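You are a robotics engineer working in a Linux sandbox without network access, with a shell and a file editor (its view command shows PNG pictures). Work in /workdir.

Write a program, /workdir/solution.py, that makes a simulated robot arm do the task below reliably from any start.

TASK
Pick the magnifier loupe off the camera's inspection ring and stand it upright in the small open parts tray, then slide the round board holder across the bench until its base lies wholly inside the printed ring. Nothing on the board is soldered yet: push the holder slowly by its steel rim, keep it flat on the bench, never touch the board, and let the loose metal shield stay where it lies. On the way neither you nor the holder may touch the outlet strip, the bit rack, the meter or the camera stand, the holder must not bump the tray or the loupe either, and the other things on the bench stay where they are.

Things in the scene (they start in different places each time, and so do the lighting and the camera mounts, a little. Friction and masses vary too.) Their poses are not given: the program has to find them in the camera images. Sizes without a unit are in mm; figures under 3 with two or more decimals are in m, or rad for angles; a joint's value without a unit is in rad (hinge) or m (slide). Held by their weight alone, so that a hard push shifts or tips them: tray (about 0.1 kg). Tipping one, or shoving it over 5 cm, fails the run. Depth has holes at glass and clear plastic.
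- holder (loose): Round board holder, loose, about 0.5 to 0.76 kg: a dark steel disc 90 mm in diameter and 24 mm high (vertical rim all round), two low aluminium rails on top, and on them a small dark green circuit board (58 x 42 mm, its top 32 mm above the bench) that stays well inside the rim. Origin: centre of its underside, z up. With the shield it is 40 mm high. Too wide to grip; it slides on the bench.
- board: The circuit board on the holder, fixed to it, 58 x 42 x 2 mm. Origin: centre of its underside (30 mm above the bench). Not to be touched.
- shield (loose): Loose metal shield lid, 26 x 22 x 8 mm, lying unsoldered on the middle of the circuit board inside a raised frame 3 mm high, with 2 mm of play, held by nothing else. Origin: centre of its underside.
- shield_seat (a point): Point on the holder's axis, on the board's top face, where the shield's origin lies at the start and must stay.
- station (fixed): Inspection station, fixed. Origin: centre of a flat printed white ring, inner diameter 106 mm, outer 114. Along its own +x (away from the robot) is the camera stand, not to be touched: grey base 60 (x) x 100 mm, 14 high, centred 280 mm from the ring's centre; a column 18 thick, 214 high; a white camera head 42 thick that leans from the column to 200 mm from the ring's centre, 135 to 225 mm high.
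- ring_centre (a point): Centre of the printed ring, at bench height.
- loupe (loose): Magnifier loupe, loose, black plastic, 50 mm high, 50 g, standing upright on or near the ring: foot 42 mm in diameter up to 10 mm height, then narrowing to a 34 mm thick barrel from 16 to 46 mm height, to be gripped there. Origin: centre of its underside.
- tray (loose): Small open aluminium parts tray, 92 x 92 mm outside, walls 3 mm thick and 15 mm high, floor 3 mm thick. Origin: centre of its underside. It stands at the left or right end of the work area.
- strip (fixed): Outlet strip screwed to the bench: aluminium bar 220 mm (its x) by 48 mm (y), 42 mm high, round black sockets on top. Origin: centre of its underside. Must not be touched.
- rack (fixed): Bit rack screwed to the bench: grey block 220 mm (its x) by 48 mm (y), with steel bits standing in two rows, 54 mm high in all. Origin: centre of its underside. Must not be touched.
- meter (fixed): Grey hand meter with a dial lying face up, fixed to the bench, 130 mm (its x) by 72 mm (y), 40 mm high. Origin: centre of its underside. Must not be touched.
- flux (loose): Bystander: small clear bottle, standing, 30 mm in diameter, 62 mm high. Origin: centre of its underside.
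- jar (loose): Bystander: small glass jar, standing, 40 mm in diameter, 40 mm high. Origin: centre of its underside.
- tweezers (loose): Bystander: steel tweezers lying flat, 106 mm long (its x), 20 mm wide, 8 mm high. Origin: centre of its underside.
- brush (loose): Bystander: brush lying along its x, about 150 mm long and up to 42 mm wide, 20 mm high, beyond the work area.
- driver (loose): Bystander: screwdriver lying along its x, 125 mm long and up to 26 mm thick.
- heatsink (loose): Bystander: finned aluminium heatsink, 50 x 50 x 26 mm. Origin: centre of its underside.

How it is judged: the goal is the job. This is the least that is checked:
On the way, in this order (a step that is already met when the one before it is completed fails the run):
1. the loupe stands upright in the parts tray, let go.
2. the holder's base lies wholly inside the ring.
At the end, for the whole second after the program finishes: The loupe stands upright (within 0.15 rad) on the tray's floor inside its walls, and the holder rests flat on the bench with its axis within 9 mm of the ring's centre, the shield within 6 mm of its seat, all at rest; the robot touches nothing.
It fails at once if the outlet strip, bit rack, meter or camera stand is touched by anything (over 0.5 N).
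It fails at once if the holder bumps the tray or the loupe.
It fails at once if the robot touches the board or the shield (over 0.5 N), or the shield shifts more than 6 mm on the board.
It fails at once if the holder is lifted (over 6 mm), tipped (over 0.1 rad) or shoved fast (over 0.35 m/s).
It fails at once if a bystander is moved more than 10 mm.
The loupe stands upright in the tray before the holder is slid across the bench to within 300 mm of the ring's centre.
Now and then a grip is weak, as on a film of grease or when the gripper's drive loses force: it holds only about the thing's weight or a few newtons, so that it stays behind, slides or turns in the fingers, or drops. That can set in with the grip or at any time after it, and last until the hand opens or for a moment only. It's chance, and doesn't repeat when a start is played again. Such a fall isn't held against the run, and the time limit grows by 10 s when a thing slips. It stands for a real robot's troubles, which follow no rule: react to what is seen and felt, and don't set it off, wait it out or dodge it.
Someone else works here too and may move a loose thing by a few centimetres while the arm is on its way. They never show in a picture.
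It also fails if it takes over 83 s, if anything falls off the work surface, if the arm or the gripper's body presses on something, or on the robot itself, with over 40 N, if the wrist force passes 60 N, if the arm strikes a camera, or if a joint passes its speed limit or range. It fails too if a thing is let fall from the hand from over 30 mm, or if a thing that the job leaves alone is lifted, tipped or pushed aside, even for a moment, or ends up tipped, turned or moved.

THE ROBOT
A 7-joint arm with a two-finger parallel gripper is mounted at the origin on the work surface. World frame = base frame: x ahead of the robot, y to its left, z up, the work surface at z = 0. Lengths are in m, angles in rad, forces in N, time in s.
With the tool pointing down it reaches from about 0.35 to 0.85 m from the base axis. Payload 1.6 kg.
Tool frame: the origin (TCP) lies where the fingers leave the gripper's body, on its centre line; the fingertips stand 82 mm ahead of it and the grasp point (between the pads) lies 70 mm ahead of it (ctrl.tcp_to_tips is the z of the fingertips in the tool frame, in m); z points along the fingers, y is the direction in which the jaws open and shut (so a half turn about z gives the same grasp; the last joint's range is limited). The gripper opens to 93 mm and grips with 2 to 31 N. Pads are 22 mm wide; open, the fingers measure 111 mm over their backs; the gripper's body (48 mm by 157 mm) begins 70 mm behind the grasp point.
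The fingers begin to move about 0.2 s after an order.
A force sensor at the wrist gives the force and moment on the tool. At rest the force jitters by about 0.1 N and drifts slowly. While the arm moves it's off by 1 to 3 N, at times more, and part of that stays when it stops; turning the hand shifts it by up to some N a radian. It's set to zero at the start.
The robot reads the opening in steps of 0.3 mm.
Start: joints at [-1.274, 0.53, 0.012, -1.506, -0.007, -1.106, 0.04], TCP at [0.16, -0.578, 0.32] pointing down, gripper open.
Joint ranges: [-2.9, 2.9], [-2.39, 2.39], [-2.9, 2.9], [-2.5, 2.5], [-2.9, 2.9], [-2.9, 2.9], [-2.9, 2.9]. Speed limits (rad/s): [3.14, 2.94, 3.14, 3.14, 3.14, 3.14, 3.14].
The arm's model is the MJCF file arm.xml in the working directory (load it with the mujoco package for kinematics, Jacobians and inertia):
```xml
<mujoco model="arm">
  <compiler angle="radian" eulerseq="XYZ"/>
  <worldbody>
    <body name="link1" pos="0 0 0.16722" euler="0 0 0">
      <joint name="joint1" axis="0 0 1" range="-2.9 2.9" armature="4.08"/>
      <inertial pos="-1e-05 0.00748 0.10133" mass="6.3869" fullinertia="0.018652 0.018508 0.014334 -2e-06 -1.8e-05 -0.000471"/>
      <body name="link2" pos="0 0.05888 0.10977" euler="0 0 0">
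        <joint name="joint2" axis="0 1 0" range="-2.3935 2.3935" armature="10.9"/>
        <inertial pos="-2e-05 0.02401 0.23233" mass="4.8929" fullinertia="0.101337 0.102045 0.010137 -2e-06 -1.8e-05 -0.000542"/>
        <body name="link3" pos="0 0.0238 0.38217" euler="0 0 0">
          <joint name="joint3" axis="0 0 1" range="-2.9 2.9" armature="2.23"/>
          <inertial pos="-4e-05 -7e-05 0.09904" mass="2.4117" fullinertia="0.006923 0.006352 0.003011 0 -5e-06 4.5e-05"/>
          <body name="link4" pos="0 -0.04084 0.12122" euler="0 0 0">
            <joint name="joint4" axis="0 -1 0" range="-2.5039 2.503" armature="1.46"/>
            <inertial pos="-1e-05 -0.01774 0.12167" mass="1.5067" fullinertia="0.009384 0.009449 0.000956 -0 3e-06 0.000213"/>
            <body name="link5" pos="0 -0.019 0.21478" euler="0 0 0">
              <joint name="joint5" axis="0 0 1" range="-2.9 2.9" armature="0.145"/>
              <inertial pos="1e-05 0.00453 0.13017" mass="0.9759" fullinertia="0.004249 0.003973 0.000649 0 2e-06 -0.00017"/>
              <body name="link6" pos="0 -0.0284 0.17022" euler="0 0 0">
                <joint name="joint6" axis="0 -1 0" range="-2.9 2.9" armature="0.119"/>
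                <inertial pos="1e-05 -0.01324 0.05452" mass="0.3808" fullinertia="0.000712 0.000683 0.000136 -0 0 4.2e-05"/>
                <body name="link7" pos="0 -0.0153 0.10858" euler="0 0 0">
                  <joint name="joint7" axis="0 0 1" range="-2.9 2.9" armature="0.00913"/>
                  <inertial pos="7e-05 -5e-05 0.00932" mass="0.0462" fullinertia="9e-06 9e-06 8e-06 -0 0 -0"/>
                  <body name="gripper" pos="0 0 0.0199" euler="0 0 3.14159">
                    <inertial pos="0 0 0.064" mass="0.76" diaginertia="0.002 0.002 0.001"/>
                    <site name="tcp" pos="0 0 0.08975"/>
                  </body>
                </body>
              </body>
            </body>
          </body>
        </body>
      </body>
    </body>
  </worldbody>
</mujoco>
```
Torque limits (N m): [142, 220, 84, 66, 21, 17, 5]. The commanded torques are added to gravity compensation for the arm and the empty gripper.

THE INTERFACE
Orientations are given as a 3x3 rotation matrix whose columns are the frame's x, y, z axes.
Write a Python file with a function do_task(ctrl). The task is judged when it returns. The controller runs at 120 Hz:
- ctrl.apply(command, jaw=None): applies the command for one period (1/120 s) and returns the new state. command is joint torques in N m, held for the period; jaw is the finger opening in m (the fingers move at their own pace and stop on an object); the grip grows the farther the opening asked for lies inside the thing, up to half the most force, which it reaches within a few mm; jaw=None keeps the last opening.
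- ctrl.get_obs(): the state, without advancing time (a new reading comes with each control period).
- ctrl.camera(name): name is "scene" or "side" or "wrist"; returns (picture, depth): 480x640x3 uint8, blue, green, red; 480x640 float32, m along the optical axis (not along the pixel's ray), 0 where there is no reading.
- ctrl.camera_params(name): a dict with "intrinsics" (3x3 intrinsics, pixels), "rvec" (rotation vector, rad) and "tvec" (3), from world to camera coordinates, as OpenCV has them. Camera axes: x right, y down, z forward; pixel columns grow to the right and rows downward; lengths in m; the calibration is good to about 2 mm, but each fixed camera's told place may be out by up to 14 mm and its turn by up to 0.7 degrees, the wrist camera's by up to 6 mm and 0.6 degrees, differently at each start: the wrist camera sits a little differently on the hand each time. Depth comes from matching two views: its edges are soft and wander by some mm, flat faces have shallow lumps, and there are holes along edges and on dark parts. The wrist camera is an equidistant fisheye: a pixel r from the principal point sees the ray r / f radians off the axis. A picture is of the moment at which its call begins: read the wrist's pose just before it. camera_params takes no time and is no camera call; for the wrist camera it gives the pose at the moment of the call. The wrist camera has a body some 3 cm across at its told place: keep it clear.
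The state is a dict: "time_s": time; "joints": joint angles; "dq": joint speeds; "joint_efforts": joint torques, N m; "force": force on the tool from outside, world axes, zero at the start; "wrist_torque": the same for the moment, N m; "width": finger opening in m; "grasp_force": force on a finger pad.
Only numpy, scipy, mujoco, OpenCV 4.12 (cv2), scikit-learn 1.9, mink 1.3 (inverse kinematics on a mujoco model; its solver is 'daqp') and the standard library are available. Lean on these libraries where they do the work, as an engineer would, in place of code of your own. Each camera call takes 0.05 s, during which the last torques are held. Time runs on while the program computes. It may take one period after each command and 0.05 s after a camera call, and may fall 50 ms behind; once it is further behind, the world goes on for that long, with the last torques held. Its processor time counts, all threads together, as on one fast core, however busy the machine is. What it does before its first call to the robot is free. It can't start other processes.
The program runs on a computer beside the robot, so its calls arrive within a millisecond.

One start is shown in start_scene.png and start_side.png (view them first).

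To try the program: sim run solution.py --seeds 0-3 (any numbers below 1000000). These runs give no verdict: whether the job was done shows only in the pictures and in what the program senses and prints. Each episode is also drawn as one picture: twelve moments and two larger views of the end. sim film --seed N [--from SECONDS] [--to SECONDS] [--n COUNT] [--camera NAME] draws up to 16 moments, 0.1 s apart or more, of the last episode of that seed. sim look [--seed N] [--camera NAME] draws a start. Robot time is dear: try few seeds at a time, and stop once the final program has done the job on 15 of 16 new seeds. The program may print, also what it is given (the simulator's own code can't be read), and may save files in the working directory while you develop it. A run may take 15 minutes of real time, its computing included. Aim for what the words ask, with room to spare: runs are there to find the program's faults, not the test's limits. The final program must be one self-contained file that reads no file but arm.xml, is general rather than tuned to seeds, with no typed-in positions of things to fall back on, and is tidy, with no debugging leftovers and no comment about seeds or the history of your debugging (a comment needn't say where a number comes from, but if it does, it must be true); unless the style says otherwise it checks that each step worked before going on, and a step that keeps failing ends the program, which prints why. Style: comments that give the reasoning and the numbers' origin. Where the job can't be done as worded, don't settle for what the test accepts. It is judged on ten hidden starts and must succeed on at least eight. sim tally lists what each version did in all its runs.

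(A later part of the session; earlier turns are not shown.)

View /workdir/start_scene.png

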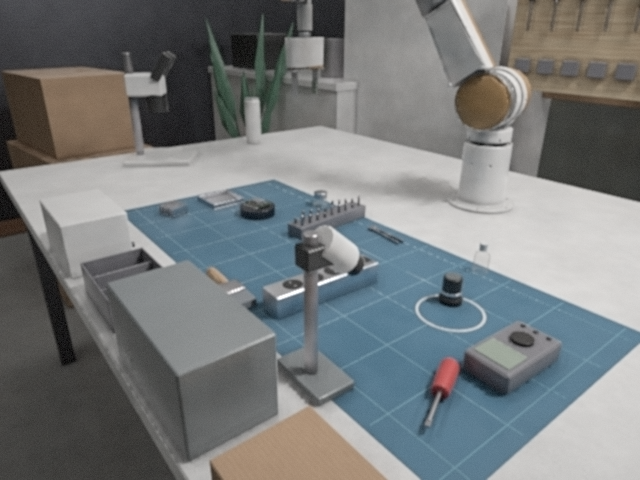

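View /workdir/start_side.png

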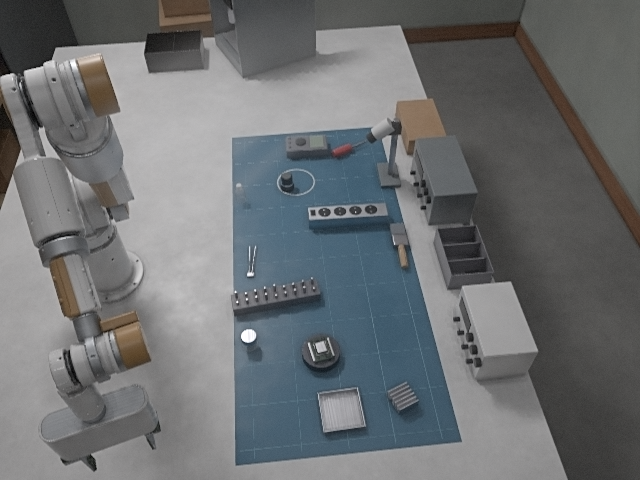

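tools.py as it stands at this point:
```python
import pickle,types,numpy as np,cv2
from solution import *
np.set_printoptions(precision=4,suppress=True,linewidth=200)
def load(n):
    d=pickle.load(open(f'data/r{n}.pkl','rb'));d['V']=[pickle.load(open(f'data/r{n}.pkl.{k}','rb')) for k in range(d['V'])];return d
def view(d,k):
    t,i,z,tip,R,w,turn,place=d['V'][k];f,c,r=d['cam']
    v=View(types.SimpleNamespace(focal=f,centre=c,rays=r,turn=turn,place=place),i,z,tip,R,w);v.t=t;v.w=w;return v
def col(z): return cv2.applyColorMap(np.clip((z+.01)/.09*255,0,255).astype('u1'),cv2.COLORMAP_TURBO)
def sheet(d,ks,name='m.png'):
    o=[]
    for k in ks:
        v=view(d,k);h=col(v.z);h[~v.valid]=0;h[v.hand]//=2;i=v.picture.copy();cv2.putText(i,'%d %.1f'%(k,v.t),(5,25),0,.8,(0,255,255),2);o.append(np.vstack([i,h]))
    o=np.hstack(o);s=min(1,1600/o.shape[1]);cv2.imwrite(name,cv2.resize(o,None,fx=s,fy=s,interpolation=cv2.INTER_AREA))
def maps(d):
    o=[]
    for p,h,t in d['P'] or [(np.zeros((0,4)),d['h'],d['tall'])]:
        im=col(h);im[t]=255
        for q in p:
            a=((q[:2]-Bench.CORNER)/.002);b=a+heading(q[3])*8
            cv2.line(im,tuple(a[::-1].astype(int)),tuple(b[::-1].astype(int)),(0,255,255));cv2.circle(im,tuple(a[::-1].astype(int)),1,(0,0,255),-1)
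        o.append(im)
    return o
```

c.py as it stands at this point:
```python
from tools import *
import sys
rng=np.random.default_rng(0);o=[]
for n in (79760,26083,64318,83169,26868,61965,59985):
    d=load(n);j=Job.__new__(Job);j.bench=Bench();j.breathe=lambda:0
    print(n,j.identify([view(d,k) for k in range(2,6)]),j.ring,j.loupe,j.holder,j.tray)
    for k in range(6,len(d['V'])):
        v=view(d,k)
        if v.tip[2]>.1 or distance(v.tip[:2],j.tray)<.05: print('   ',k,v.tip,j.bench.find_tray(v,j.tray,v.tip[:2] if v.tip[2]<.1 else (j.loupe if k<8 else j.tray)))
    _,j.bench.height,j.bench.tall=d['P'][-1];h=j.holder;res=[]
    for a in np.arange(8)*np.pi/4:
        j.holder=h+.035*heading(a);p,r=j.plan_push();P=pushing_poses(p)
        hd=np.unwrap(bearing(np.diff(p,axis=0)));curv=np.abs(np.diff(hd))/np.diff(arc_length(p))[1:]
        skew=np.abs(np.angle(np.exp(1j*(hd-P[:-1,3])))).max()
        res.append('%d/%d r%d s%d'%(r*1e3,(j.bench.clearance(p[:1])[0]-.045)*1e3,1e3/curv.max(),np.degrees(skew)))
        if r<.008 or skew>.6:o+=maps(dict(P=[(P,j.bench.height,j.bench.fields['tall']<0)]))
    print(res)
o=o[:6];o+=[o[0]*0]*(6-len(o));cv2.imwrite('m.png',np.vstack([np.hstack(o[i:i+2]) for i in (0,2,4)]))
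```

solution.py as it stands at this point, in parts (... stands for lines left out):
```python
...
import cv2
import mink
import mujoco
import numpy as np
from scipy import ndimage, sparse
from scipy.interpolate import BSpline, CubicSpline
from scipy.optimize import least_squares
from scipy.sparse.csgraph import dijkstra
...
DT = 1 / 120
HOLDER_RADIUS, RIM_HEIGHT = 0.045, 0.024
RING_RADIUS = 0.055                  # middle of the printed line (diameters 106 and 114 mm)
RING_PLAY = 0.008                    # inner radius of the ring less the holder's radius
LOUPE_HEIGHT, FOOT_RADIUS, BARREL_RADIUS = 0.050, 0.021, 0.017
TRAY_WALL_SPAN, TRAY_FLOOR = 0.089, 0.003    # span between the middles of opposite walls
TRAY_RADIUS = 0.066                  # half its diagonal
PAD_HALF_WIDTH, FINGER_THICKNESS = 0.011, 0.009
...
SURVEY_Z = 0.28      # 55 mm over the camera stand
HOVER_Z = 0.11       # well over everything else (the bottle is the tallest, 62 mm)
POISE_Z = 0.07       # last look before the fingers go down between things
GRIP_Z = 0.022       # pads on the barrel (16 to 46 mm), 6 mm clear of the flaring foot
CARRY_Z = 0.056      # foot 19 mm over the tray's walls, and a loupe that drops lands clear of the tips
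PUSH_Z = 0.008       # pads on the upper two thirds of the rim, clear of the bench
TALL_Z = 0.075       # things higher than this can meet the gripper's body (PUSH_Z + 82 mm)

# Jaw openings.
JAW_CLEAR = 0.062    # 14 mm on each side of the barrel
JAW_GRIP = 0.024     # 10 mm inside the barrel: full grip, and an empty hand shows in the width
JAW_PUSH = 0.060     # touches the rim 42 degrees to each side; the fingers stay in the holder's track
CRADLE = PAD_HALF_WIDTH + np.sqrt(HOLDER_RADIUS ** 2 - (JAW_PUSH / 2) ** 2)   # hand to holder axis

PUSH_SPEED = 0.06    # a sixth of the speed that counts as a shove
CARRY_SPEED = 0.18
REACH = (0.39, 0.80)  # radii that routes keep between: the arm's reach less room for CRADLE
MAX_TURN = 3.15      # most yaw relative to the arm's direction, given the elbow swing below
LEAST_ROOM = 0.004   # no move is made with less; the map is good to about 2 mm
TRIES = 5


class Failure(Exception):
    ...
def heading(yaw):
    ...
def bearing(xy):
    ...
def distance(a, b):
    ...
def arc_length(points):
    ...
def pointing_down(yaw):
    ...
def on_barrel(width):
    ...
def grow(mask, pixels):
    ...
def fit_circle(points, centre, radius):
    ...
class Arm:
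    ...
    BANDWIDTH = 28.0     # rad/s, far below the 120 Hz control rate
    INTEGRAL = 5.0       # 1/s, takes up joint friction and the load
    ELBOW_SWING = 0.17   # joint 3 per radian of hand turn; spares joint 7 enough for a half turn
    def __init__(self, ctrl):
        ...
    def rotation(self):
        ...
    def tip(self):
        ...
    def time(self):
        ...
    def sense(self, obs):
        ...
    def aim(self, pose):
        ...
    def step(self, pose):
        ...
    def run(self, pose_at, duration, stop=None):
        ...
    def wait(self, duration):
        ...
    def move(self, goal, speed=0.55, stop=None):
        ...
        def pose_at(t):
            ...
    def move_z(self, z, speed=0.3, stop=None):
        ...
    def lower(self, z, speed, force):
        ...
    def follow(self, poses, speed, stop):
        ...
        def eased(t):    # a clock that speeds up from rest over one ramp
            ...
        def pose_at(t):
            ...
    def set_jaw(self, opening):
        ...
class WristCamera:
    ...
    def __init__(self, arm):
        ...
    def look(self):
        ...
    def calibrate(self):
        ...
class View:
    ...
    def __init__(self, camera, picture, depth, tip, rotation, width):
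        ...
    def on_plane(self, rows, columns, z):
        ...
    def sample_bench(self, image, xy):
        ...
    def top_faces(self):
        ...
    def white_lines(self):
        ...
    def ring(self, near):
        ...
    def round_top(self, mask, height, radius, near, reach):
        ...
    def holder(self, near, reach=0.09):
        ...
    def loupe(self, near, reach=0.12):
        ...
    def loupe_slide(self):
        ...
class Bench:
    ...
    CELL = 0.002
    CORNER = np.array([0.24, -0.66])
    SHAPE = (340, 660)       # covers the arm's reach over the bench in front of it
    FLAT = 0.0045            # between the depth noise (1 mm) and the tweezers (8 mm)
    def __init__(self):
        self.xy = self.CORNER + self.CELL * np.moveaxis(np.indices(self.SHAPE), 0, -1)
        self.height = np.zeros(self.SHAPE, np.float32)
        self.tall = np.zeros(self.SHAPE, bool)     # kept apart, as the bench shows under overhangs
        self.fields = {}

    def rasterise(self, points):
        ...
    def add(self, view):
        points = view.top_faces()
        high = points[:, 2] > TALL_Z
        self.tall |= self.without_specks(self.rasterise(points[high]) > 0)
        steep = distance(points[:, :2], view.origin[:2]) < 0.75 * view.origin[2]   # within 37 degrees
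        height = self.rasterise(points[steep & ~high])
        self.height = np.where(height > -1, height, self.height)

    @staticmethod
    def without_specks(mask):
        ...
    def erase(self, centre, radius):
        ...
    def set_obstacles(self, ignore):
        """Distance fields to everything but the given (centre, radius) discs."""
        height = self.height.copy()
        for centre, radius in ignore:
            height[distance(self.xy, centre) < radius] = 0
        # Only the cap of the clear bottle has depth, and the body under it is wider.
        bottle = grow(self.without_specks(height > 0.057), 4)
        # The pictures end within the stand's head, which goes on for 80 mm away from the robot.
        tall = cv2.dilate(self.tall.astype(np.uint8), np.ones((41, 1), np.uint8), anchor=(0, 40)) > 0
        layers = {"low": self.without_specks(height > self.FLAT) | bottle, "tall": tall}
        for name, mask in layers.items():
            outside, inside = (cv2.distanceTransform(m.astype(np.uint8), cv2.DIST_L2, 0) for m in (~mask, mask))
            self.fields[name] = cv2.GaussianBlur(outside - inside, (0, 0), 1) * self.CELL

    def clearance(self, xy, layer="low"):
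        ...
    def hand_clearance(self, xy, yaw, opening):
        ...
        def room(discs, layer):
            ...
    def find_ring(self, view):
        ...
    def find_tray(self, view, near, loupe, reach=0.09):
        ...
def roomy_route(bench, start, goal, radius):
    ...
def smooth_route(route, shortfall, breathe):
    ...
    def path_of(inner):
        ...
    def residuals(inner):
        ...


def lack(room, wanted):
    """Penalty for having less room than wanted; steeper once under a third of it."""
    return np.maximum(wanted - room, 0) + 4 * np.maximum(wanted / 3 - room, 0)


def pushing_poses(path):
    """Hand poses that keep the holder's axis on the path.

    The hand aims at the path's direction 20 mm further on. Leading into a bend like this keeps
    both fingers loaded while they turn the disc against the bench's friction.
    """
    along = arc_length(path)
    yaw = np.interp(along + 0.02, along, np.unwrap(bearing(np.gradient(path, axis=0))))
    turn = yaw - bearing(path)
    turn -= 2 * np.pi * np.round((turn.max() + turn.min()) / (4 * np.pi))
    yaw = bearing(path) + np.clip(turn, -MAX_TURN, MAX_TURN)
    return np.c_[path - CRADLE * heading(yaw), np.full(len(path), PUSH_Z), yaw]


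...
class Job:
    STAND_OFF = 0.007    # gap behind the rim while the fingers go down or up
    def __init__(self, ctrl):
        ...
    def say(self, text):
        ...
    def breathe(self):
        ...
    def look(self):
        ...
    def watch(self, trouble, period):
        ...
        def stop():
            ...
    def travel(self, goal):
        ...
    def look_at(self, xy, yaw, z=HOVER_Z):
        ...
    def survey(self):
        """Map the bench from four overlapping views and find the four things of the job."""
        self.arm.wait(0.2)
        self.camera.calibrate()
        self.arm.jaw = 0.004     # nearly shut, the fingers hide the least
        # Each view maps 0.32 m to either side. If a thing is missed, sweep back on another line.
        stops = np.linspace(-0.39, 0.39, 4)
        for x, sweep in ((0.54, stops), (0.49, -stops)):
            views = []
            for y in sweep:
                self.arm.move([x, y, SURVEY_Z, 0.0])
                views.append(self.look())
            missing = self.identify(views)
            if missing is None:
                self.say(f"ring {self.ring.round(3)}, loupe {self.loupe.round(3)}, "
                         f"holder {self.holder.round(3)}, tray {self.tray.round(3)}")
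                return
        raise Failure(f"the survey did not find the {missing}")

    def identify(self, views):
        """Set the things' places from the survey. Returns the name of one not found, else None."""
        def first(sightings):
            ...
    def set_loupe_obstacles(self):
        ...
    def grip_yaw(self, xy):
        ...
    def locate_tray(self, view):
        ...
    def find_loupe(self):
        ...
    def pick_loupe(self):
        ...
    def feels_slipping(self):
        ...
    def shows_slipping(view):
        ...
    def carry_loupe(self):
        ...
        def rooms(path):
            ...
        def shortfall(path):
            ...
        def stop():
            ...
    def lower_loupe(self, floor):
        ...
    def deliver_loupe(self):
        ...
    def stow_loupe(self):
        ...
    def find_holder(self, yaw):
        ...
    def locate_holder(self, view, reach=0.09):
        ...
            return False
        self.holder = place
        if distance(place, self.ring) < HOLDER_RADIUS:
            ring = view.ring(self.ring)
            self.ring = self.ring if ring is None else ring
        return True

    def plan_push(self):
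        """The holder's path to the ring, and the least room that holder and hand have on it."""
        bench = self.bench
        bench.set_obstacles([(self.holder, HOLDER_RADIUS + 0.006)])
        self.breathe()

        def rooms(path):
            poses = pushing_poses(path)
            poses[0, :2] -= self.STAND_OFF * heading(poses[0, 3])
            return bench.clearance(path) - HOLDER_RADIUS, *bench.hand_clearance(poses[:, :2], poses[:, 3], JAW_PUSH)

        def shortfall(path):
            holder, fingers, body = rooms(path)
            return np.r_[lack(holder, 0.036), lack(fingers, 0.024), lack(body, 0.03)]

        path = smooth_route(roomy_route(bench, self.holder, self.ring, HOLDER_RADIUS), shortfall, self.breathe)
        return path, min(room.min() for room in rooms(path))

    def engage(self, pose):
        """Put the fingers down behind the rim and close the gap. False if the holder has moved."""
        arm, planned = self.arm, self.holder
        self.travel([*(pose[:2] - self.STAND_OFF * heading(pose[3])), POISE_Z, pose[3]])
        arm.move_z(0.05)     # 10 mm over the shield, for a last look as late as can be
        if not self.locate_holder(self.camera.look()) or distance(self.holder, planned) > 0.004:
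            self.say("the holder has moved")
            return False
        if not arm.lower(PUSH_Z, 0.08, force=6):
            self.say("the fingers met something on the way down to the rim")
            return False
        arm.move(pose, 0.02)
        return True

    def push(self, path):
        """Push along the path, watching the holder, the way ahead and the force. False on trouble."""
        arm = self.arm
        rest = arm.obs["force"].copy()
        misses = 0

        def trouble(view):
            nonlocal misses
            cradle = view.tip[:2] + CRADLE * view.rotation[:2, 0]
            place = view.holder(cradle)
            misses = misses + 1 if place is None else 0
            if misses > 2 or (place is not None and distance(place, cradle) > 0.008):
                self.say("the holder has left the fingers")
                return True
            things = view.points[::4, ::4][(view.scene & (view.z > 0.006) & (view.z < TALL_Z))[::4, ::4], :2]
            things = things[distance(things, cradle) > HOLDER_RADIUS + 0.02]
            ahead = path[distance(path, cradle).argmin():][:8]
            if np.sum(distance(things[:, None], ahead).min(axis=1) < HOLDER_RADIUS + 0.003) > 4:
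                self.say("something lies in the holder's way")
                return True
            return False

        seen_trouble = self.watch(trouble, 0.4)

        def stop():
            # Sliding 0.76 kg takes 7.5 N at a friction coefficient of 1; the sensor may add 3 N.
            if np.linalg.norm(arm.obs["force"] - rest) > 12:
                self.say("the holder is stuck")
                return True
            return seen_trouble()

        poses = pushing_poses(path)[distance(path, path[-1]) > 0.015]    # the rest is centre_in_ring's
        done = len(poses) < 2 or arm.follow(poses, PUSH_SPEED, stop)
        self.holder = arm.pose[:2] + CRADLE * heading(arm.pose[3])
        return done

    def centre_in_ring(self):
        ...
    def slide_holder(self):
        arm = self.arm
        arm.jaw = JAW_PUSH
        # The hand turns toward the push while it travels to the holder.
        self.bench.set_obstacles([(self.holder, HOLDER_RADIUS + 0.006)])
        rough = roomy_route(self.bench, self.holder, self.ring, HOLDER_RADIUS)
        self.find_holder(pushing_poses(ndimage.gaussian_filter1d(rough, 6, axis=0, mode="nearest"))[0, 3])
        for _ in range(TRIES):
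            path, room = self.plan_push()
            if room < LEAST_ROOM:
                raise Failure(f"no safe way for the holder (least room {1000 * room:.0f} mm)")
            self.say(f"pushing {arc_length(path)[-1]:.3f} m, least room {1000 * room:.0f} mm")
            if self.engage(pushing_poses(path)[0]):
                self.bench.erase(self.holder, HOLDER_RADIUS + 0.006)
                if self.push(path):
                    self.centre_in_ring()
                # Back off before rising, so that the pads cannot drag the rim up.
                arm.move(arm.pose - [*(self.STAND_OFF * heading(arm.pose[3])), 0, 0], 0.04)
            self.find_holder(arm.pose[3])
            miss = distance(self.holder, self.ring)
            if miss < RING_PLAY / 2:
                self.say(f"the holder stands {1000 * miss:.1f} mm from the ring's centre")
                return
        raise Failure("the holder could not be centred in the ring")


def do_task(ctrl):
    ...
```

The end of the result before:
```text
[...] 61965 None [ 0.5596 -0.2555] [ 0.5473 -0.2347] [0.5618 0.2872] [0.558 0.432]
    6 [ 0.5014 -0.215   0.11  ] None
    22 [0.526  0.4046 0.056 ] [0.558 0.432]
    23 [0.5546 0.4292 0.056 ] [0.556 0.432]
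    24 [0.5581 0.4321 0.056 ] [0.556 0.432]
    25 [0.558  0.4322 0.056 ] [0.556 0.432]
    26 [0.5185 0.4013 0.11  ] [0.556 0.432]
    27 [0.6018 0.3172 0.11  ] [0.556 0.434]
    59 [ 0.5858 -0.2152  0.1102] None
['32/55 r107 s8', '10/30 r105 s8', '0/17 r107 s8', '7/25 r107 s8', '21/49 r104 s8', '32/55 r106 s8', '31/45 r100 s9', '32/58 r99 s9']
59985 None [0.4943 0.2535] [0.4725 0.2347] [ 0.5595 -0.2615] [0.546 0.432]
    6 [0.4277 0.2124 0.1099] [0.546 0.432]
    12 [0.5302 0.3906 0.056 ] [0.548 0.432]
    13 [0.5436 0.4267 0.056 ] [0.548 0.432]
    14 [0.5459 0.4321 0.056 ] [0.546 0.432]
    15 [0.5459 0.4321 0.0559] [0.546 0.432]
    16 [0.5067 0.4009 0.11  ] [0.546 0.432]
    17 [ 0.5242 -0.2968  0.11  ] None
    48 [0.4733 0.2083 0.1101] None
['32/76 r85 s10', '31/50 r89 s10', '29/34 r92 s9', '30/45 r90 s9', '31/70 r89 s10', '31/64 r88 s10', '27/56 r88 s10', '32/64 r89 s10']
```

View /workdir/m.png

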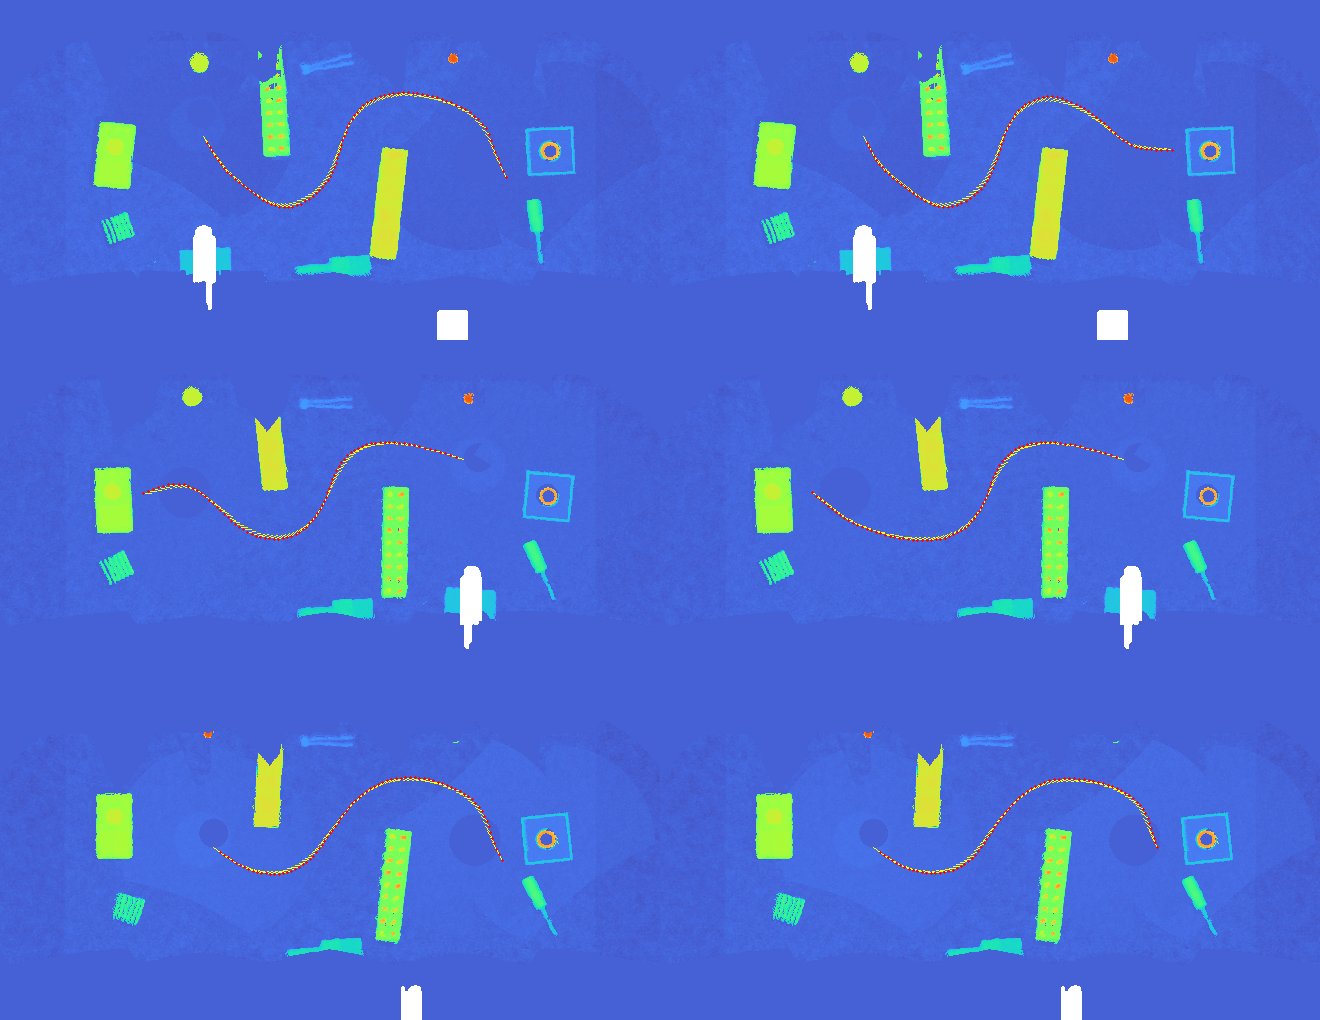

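```bash
cd /workdir; cat > ed.py <<'E'
s=open('solution.py').read()
def rep(a,b):
    global s
    assert s.count(a)==1,(s.count(a),a)
    s=s.replace(a,b)
def between(a,b,new):
    global s
    i=s.index(a);j=s.index(b,i);s=s[:i]+new+s[j:]
def save(): open('solution.py','w').write(s)
E
python - <<'E'
from ed import *
between('JAW_PUSH = 0.060','\nPUSH_SPEED','''# For pushing. The first touches the rim 42 degrees to each side and keeps the fingers in the
# holder's track. The wider ones reach 5 and 10 mm less behind the holder, for tight places.
JAWS_PUSH = (0.060, 0.070, 0.078)
''')
rep("less room for CRADLE","less the hand's offset")
between('        # The pictures end within','        for name, mask in layers','''        # Bench that was never seen counts as blocked; gaps under 60 mm are only things' shadows.
        unseen = grow(~grow(self.seen, 15), 15)
        layers = {"low": self.without_specks(height > self.FLAT) | bottle | unseen, "tall": self.tall}
''')
rep('''        self.fields = {}
''','''        self.seen = np.zeros(self.SHAPE, bool)
        self.fields = {}
''')
rep('''        self.height = np.where(height > -1, height, self.height)
''','''        self.height = np.where(height > -1, height, self.height)
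        self.seen |= height > -1
''')
rep("((0.54, stops), (0.49, -stops))","((0.52, stops), (0.48, -stops))")
rep('''tray {self.tray.round(3)}")
                return
''','''tray {self.tray.round(3)}")
                # The stand's head lies beyond these views. It begins 200 mm behind the ring, and
                # the camera is 72 mm ahead of the fingertips: map it from straight above.
                self.arm.move([self.ring[0] + 0.13, self.ring[1], SURVEY_Z, 0.0])
                self.look()
                return
''')
rep('''def pushing_poses(path):''','''def cradle_depth(opening):
    """How far ahead of the hand the holder's axis is when the rim touches both pads' edges."""
    return PAD_HALF_WIDTH + np.sqrt(HOLDER_RADIUS ** 2 - (opening / 2) ** 2)


def pushing_poses(path, opening):''')
rep("path - CRADLE * heading(yaw)","path - cradle_depth(opening) * heading(yaw)")
between('    def plan_push(','    def engage(','''    def plan_push(self):
        """The least room on the way to the ring, the jaw opening and the holder's path."""
        bench = self.bench
        bench.set_obstacles([(self.holder, HOLDER_RADIUS + 0.006)])
        self.breathe()
        route = roomy_route(bench, self.holder, self.ring, HOLDER_RADIUS)

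        def plan_with(opening):
            def rooms(path):
                poses = pushing_poses(path, opening)
                poses[0, :2] -= self.STAND_OFF * heading(poses[0, 3])
                fingers, body = bench.hand_clearance(poses[:, :2], poses[:, 3], opening)
                return bench.clearance(path) - HOLDER_RADIUS, fingers, body

            def shortfall(path):
                holder, fingers, body = rooms(path)
                return np.r_[lack(holder, 0.036), lack(fingers, 0.024), lack(body, 0.03)]

            path = smooth_route(route, shortfall, self.breathe)
            return min(room.min() for room in rooms(path)), opening, path

        plans = []
        for opening in JAWS_PUSH:
            plans.append(plan_with(opening))
            if plans[-1][0] > 2 * LEAST_ROOM:
                break
        return max(plans, key=lambda plan: plan[0])

''')
rep("distance(self.holder, planned) > 0.004","distance(self.holder, planned) > 0.003")
rep("view.tip[:2] + CRADLE * view","view.tip[:2] + cradle_depth(arm.jaw) * view")
rep("arm.pose[:2] + CRADLE * heading","arm.pose[:2] + cradle_depth(arm.jaw) * heading")
rep("        arm.jaw = JAW_PUSH\n","")
rep('''        self.find_holder(pushing_poses(ndimage.gaussian_filter1d(rough, 6, axis=0, mode="nearest"))[0, 3])
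''','''        rough = ndimage.gaussian_filter1d(rough, 6, axis=0, mode="nearest")
        self.find_holder(pushing_poses(rough, JAWS_PUSH[0])[0, 3])
''')
rep("path, room = self.plan_push()","room, opening, path = self.plan_push()")
rep('''            if self.engage(pushing_poses(path)[0]):''','''            arm.set_jaw(opening)
            if self.engage(pushing_poses(path, opening)[0]):''')
save()
E
grep -n "CRADLE\|JAW_PUSH" solution.py
cat > c.py <<'E'
from tools import *
o=[]
for n in (79760,26083,64318,83169,26868,61965,59985):
    d=load(n);j=Job.__new__(Job);j.bench=Bench();j.breathe=lambda:0
    V=[view(d,k) for k in range(2,6)];j.identify(V);[j.bench.add(v) for v in V]
    _,j.bench.height,j.bench.tall=d['P'][-1];h=j.holder;res=[]
    for a in np.arange(8)*np.pi/4:
        j.holder=h+.035*heading(a);r,w,p=j.plan_push();P=pushing_poses(p,w)
        hd=np.unwrap(bearing(np.diff(p,axis=0)));curv=np.abs(np.diff(hd))/np.diff(arc_length(p))[1:]
        skew=np.abs(np.angle(np.exp(1j*(hd-P[:-1,3])))).max()
        res.append('%d/%d w%d r%d s%d'%(r*1e3,(j.bench.clearance(p[:1])[0]-.045)*1e3,w*1e3,1e3/curv.max(),np.degrees(skew)))
    print(res)
E
OMP_NUM_THREADS=1 python c.py
# fault-injection harness: widest jaw, forced drop mid-carry, interrupted push, and a final miss
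cat solution.py devtail.py > inj.py; cat >> inj.py <<'E'
JAWS_PUSH=(0.078,)
_S={}
_s2=Arm.step
def _s3(self,pose):
    if self.jaw==JAW_GRIP and 'd' not in _S and abs(pose[1])<.1: _S['d']=self.time;self.jaw=.036
    if self.jaw==.036 and self.time>_S['d']+.25:self.jaw=JAW_GRIP
    _s2(self,pose)
Arm.step=_s3
Job.feels_slipping=lambda s: not on_barrel(s.arm.obs['width'])
_pu=Job.push
def _p(self,path):
    if 'p' not in _S: _S['p']=1;_pu(self,path[:len(path)//2]);return False
    return _pu(self,path)
Job.push=_p
_ce=Job.centre_in_ring
def _c(self):
    _ce(self)
    if 'c' not in _S:_S['c']=1;self.arm.move(self.arm.pose+[*(.007*heading(self.arm.pose[3])),0,0],.03)
Job.centre_in_ring=_c
E
sim run inj.py --seeds 0-0
```

```text
['14/52 w60 r82 s11', '8/27 w60 r82 s11', '7/16 w78 r56 s16', '7/23 w78 r81 s11', '14/48 w60 r82 s11', '14/71 w60 r83 s11', '14/62 w60 r84 s10', '14/74 w60 r85 s10']
['25/57 w60 r93 s9', '25/82 w60 r87 s10', '25/76 w60 r102 s8', '25/83 w60 r89 s10', '25/61 w60 r90 s9', '8/37 w60 r99 s9', '7/24 w78 r93 s9', '9/33 w70 r85 s10']
['21/67 w60 r94 s9', '21/65 w60 r96 s9', '21/53 w60 r105 s8', '21/64 w60 r104 s8', '21/71 w60 r100 s9', '20/46 w60 r96 s9', '8/34 w60 r94 s9', '15/44 w60 r96 s9']
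['19/77 w60 r106 s8', '19/54 w60 r103 s8', '17/44 w60 r105 s8', '19/56 w60 r102 s8', '20/53 w60 r92 s9', '19/63 w60 r102 s8', '19/47 w60 r95 s9', '18/53 w60 r106 s8']
['22/61 w60 r86 s10', '22/64 w60 r101 s9', '22/55 w60 r97 s9', '22/66 w60 r103 s8', '22/61 w60 r102 s8', '22/36 w60 r79 s11', '23/25 w60 r60 s27', '22/36 w60 r72 s20']
['29/55 w60 r107 s8', '10/30 w60 r105 s8', '4/17 w70 r47 s19', '8/25 w60 r105 s8', '21/49 w60 r103 s8', '29/55 w60 r105 s8', '29/45 w60 r100 s9', '29/58 w60 r99 s9']
['29/76 w60 r85 s10', '29/50 w60 r90 s10', '29/34 w60 r92 s9', '29/45 w60 r90 s9', '29/70 w60 r90 s9', '29/64 w60 r88 s10', '27/56 w60 r87 s10', '29/64 w60 r89 s10']
seed 0: ran (34.22 s, 0.33 s of it while the program computed)
  peaks (forces smoothed over 0.04 s; joint_speed as a share of its limit): {'wrist_N': 3.27, 'joint_speed': 0.55}
  printed:
      5.6 s  ring [ 0.488 -0.267], loupe [ 0.468 -0.26 ], holder [0.556 0.296], tray [0.542 0.44 ]
     14.9 s  the loupe is slipping or has dropped; taking a new grip
     26.8 s  the loupe stands 0 mm from the middle of the tray
     30.0 s  pushing 0.748 m, least room 17 mm
    Traceback (most recent call last):
      File "/workdir/inj.py", line 1000, in do_task
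        try:_do(ctrl)
            ~~~^^^^^^
      File "/workdir/inj.py", line 974, in do_task
        job.slide_holder()
        ~~~~~~~~~~~~~~~~^^
      File "/workdir/inj.py", line 957, in slide_holder
        if self.push(path):
           ~~~~~~~~~^^^^^^
      File "/workdir/inj.py", line 1018, in _p
        if 'p' not in _S: _S['p']=1;_pu(self,path[:len(path)//2]);return False
                                    ~~~^^^^^^^^^^^^^^^^^^^^^^^^^^
      File "/workdir/inj.py", line 928, in push
        poses = pushing_poses(path)[distance(path, path[-1]) > 0.015]    # the rest is centre_in_ring's
                ~~~~~~~~~~~~~^^^^^^
    TypeError: pushing_poses() missing 1 required positional argument: 'opening'
    
    saved /workdir/data/r79760.pkl
seed 0 drawn, picture: /workdir/pics/film_12_0.png
1 run
```

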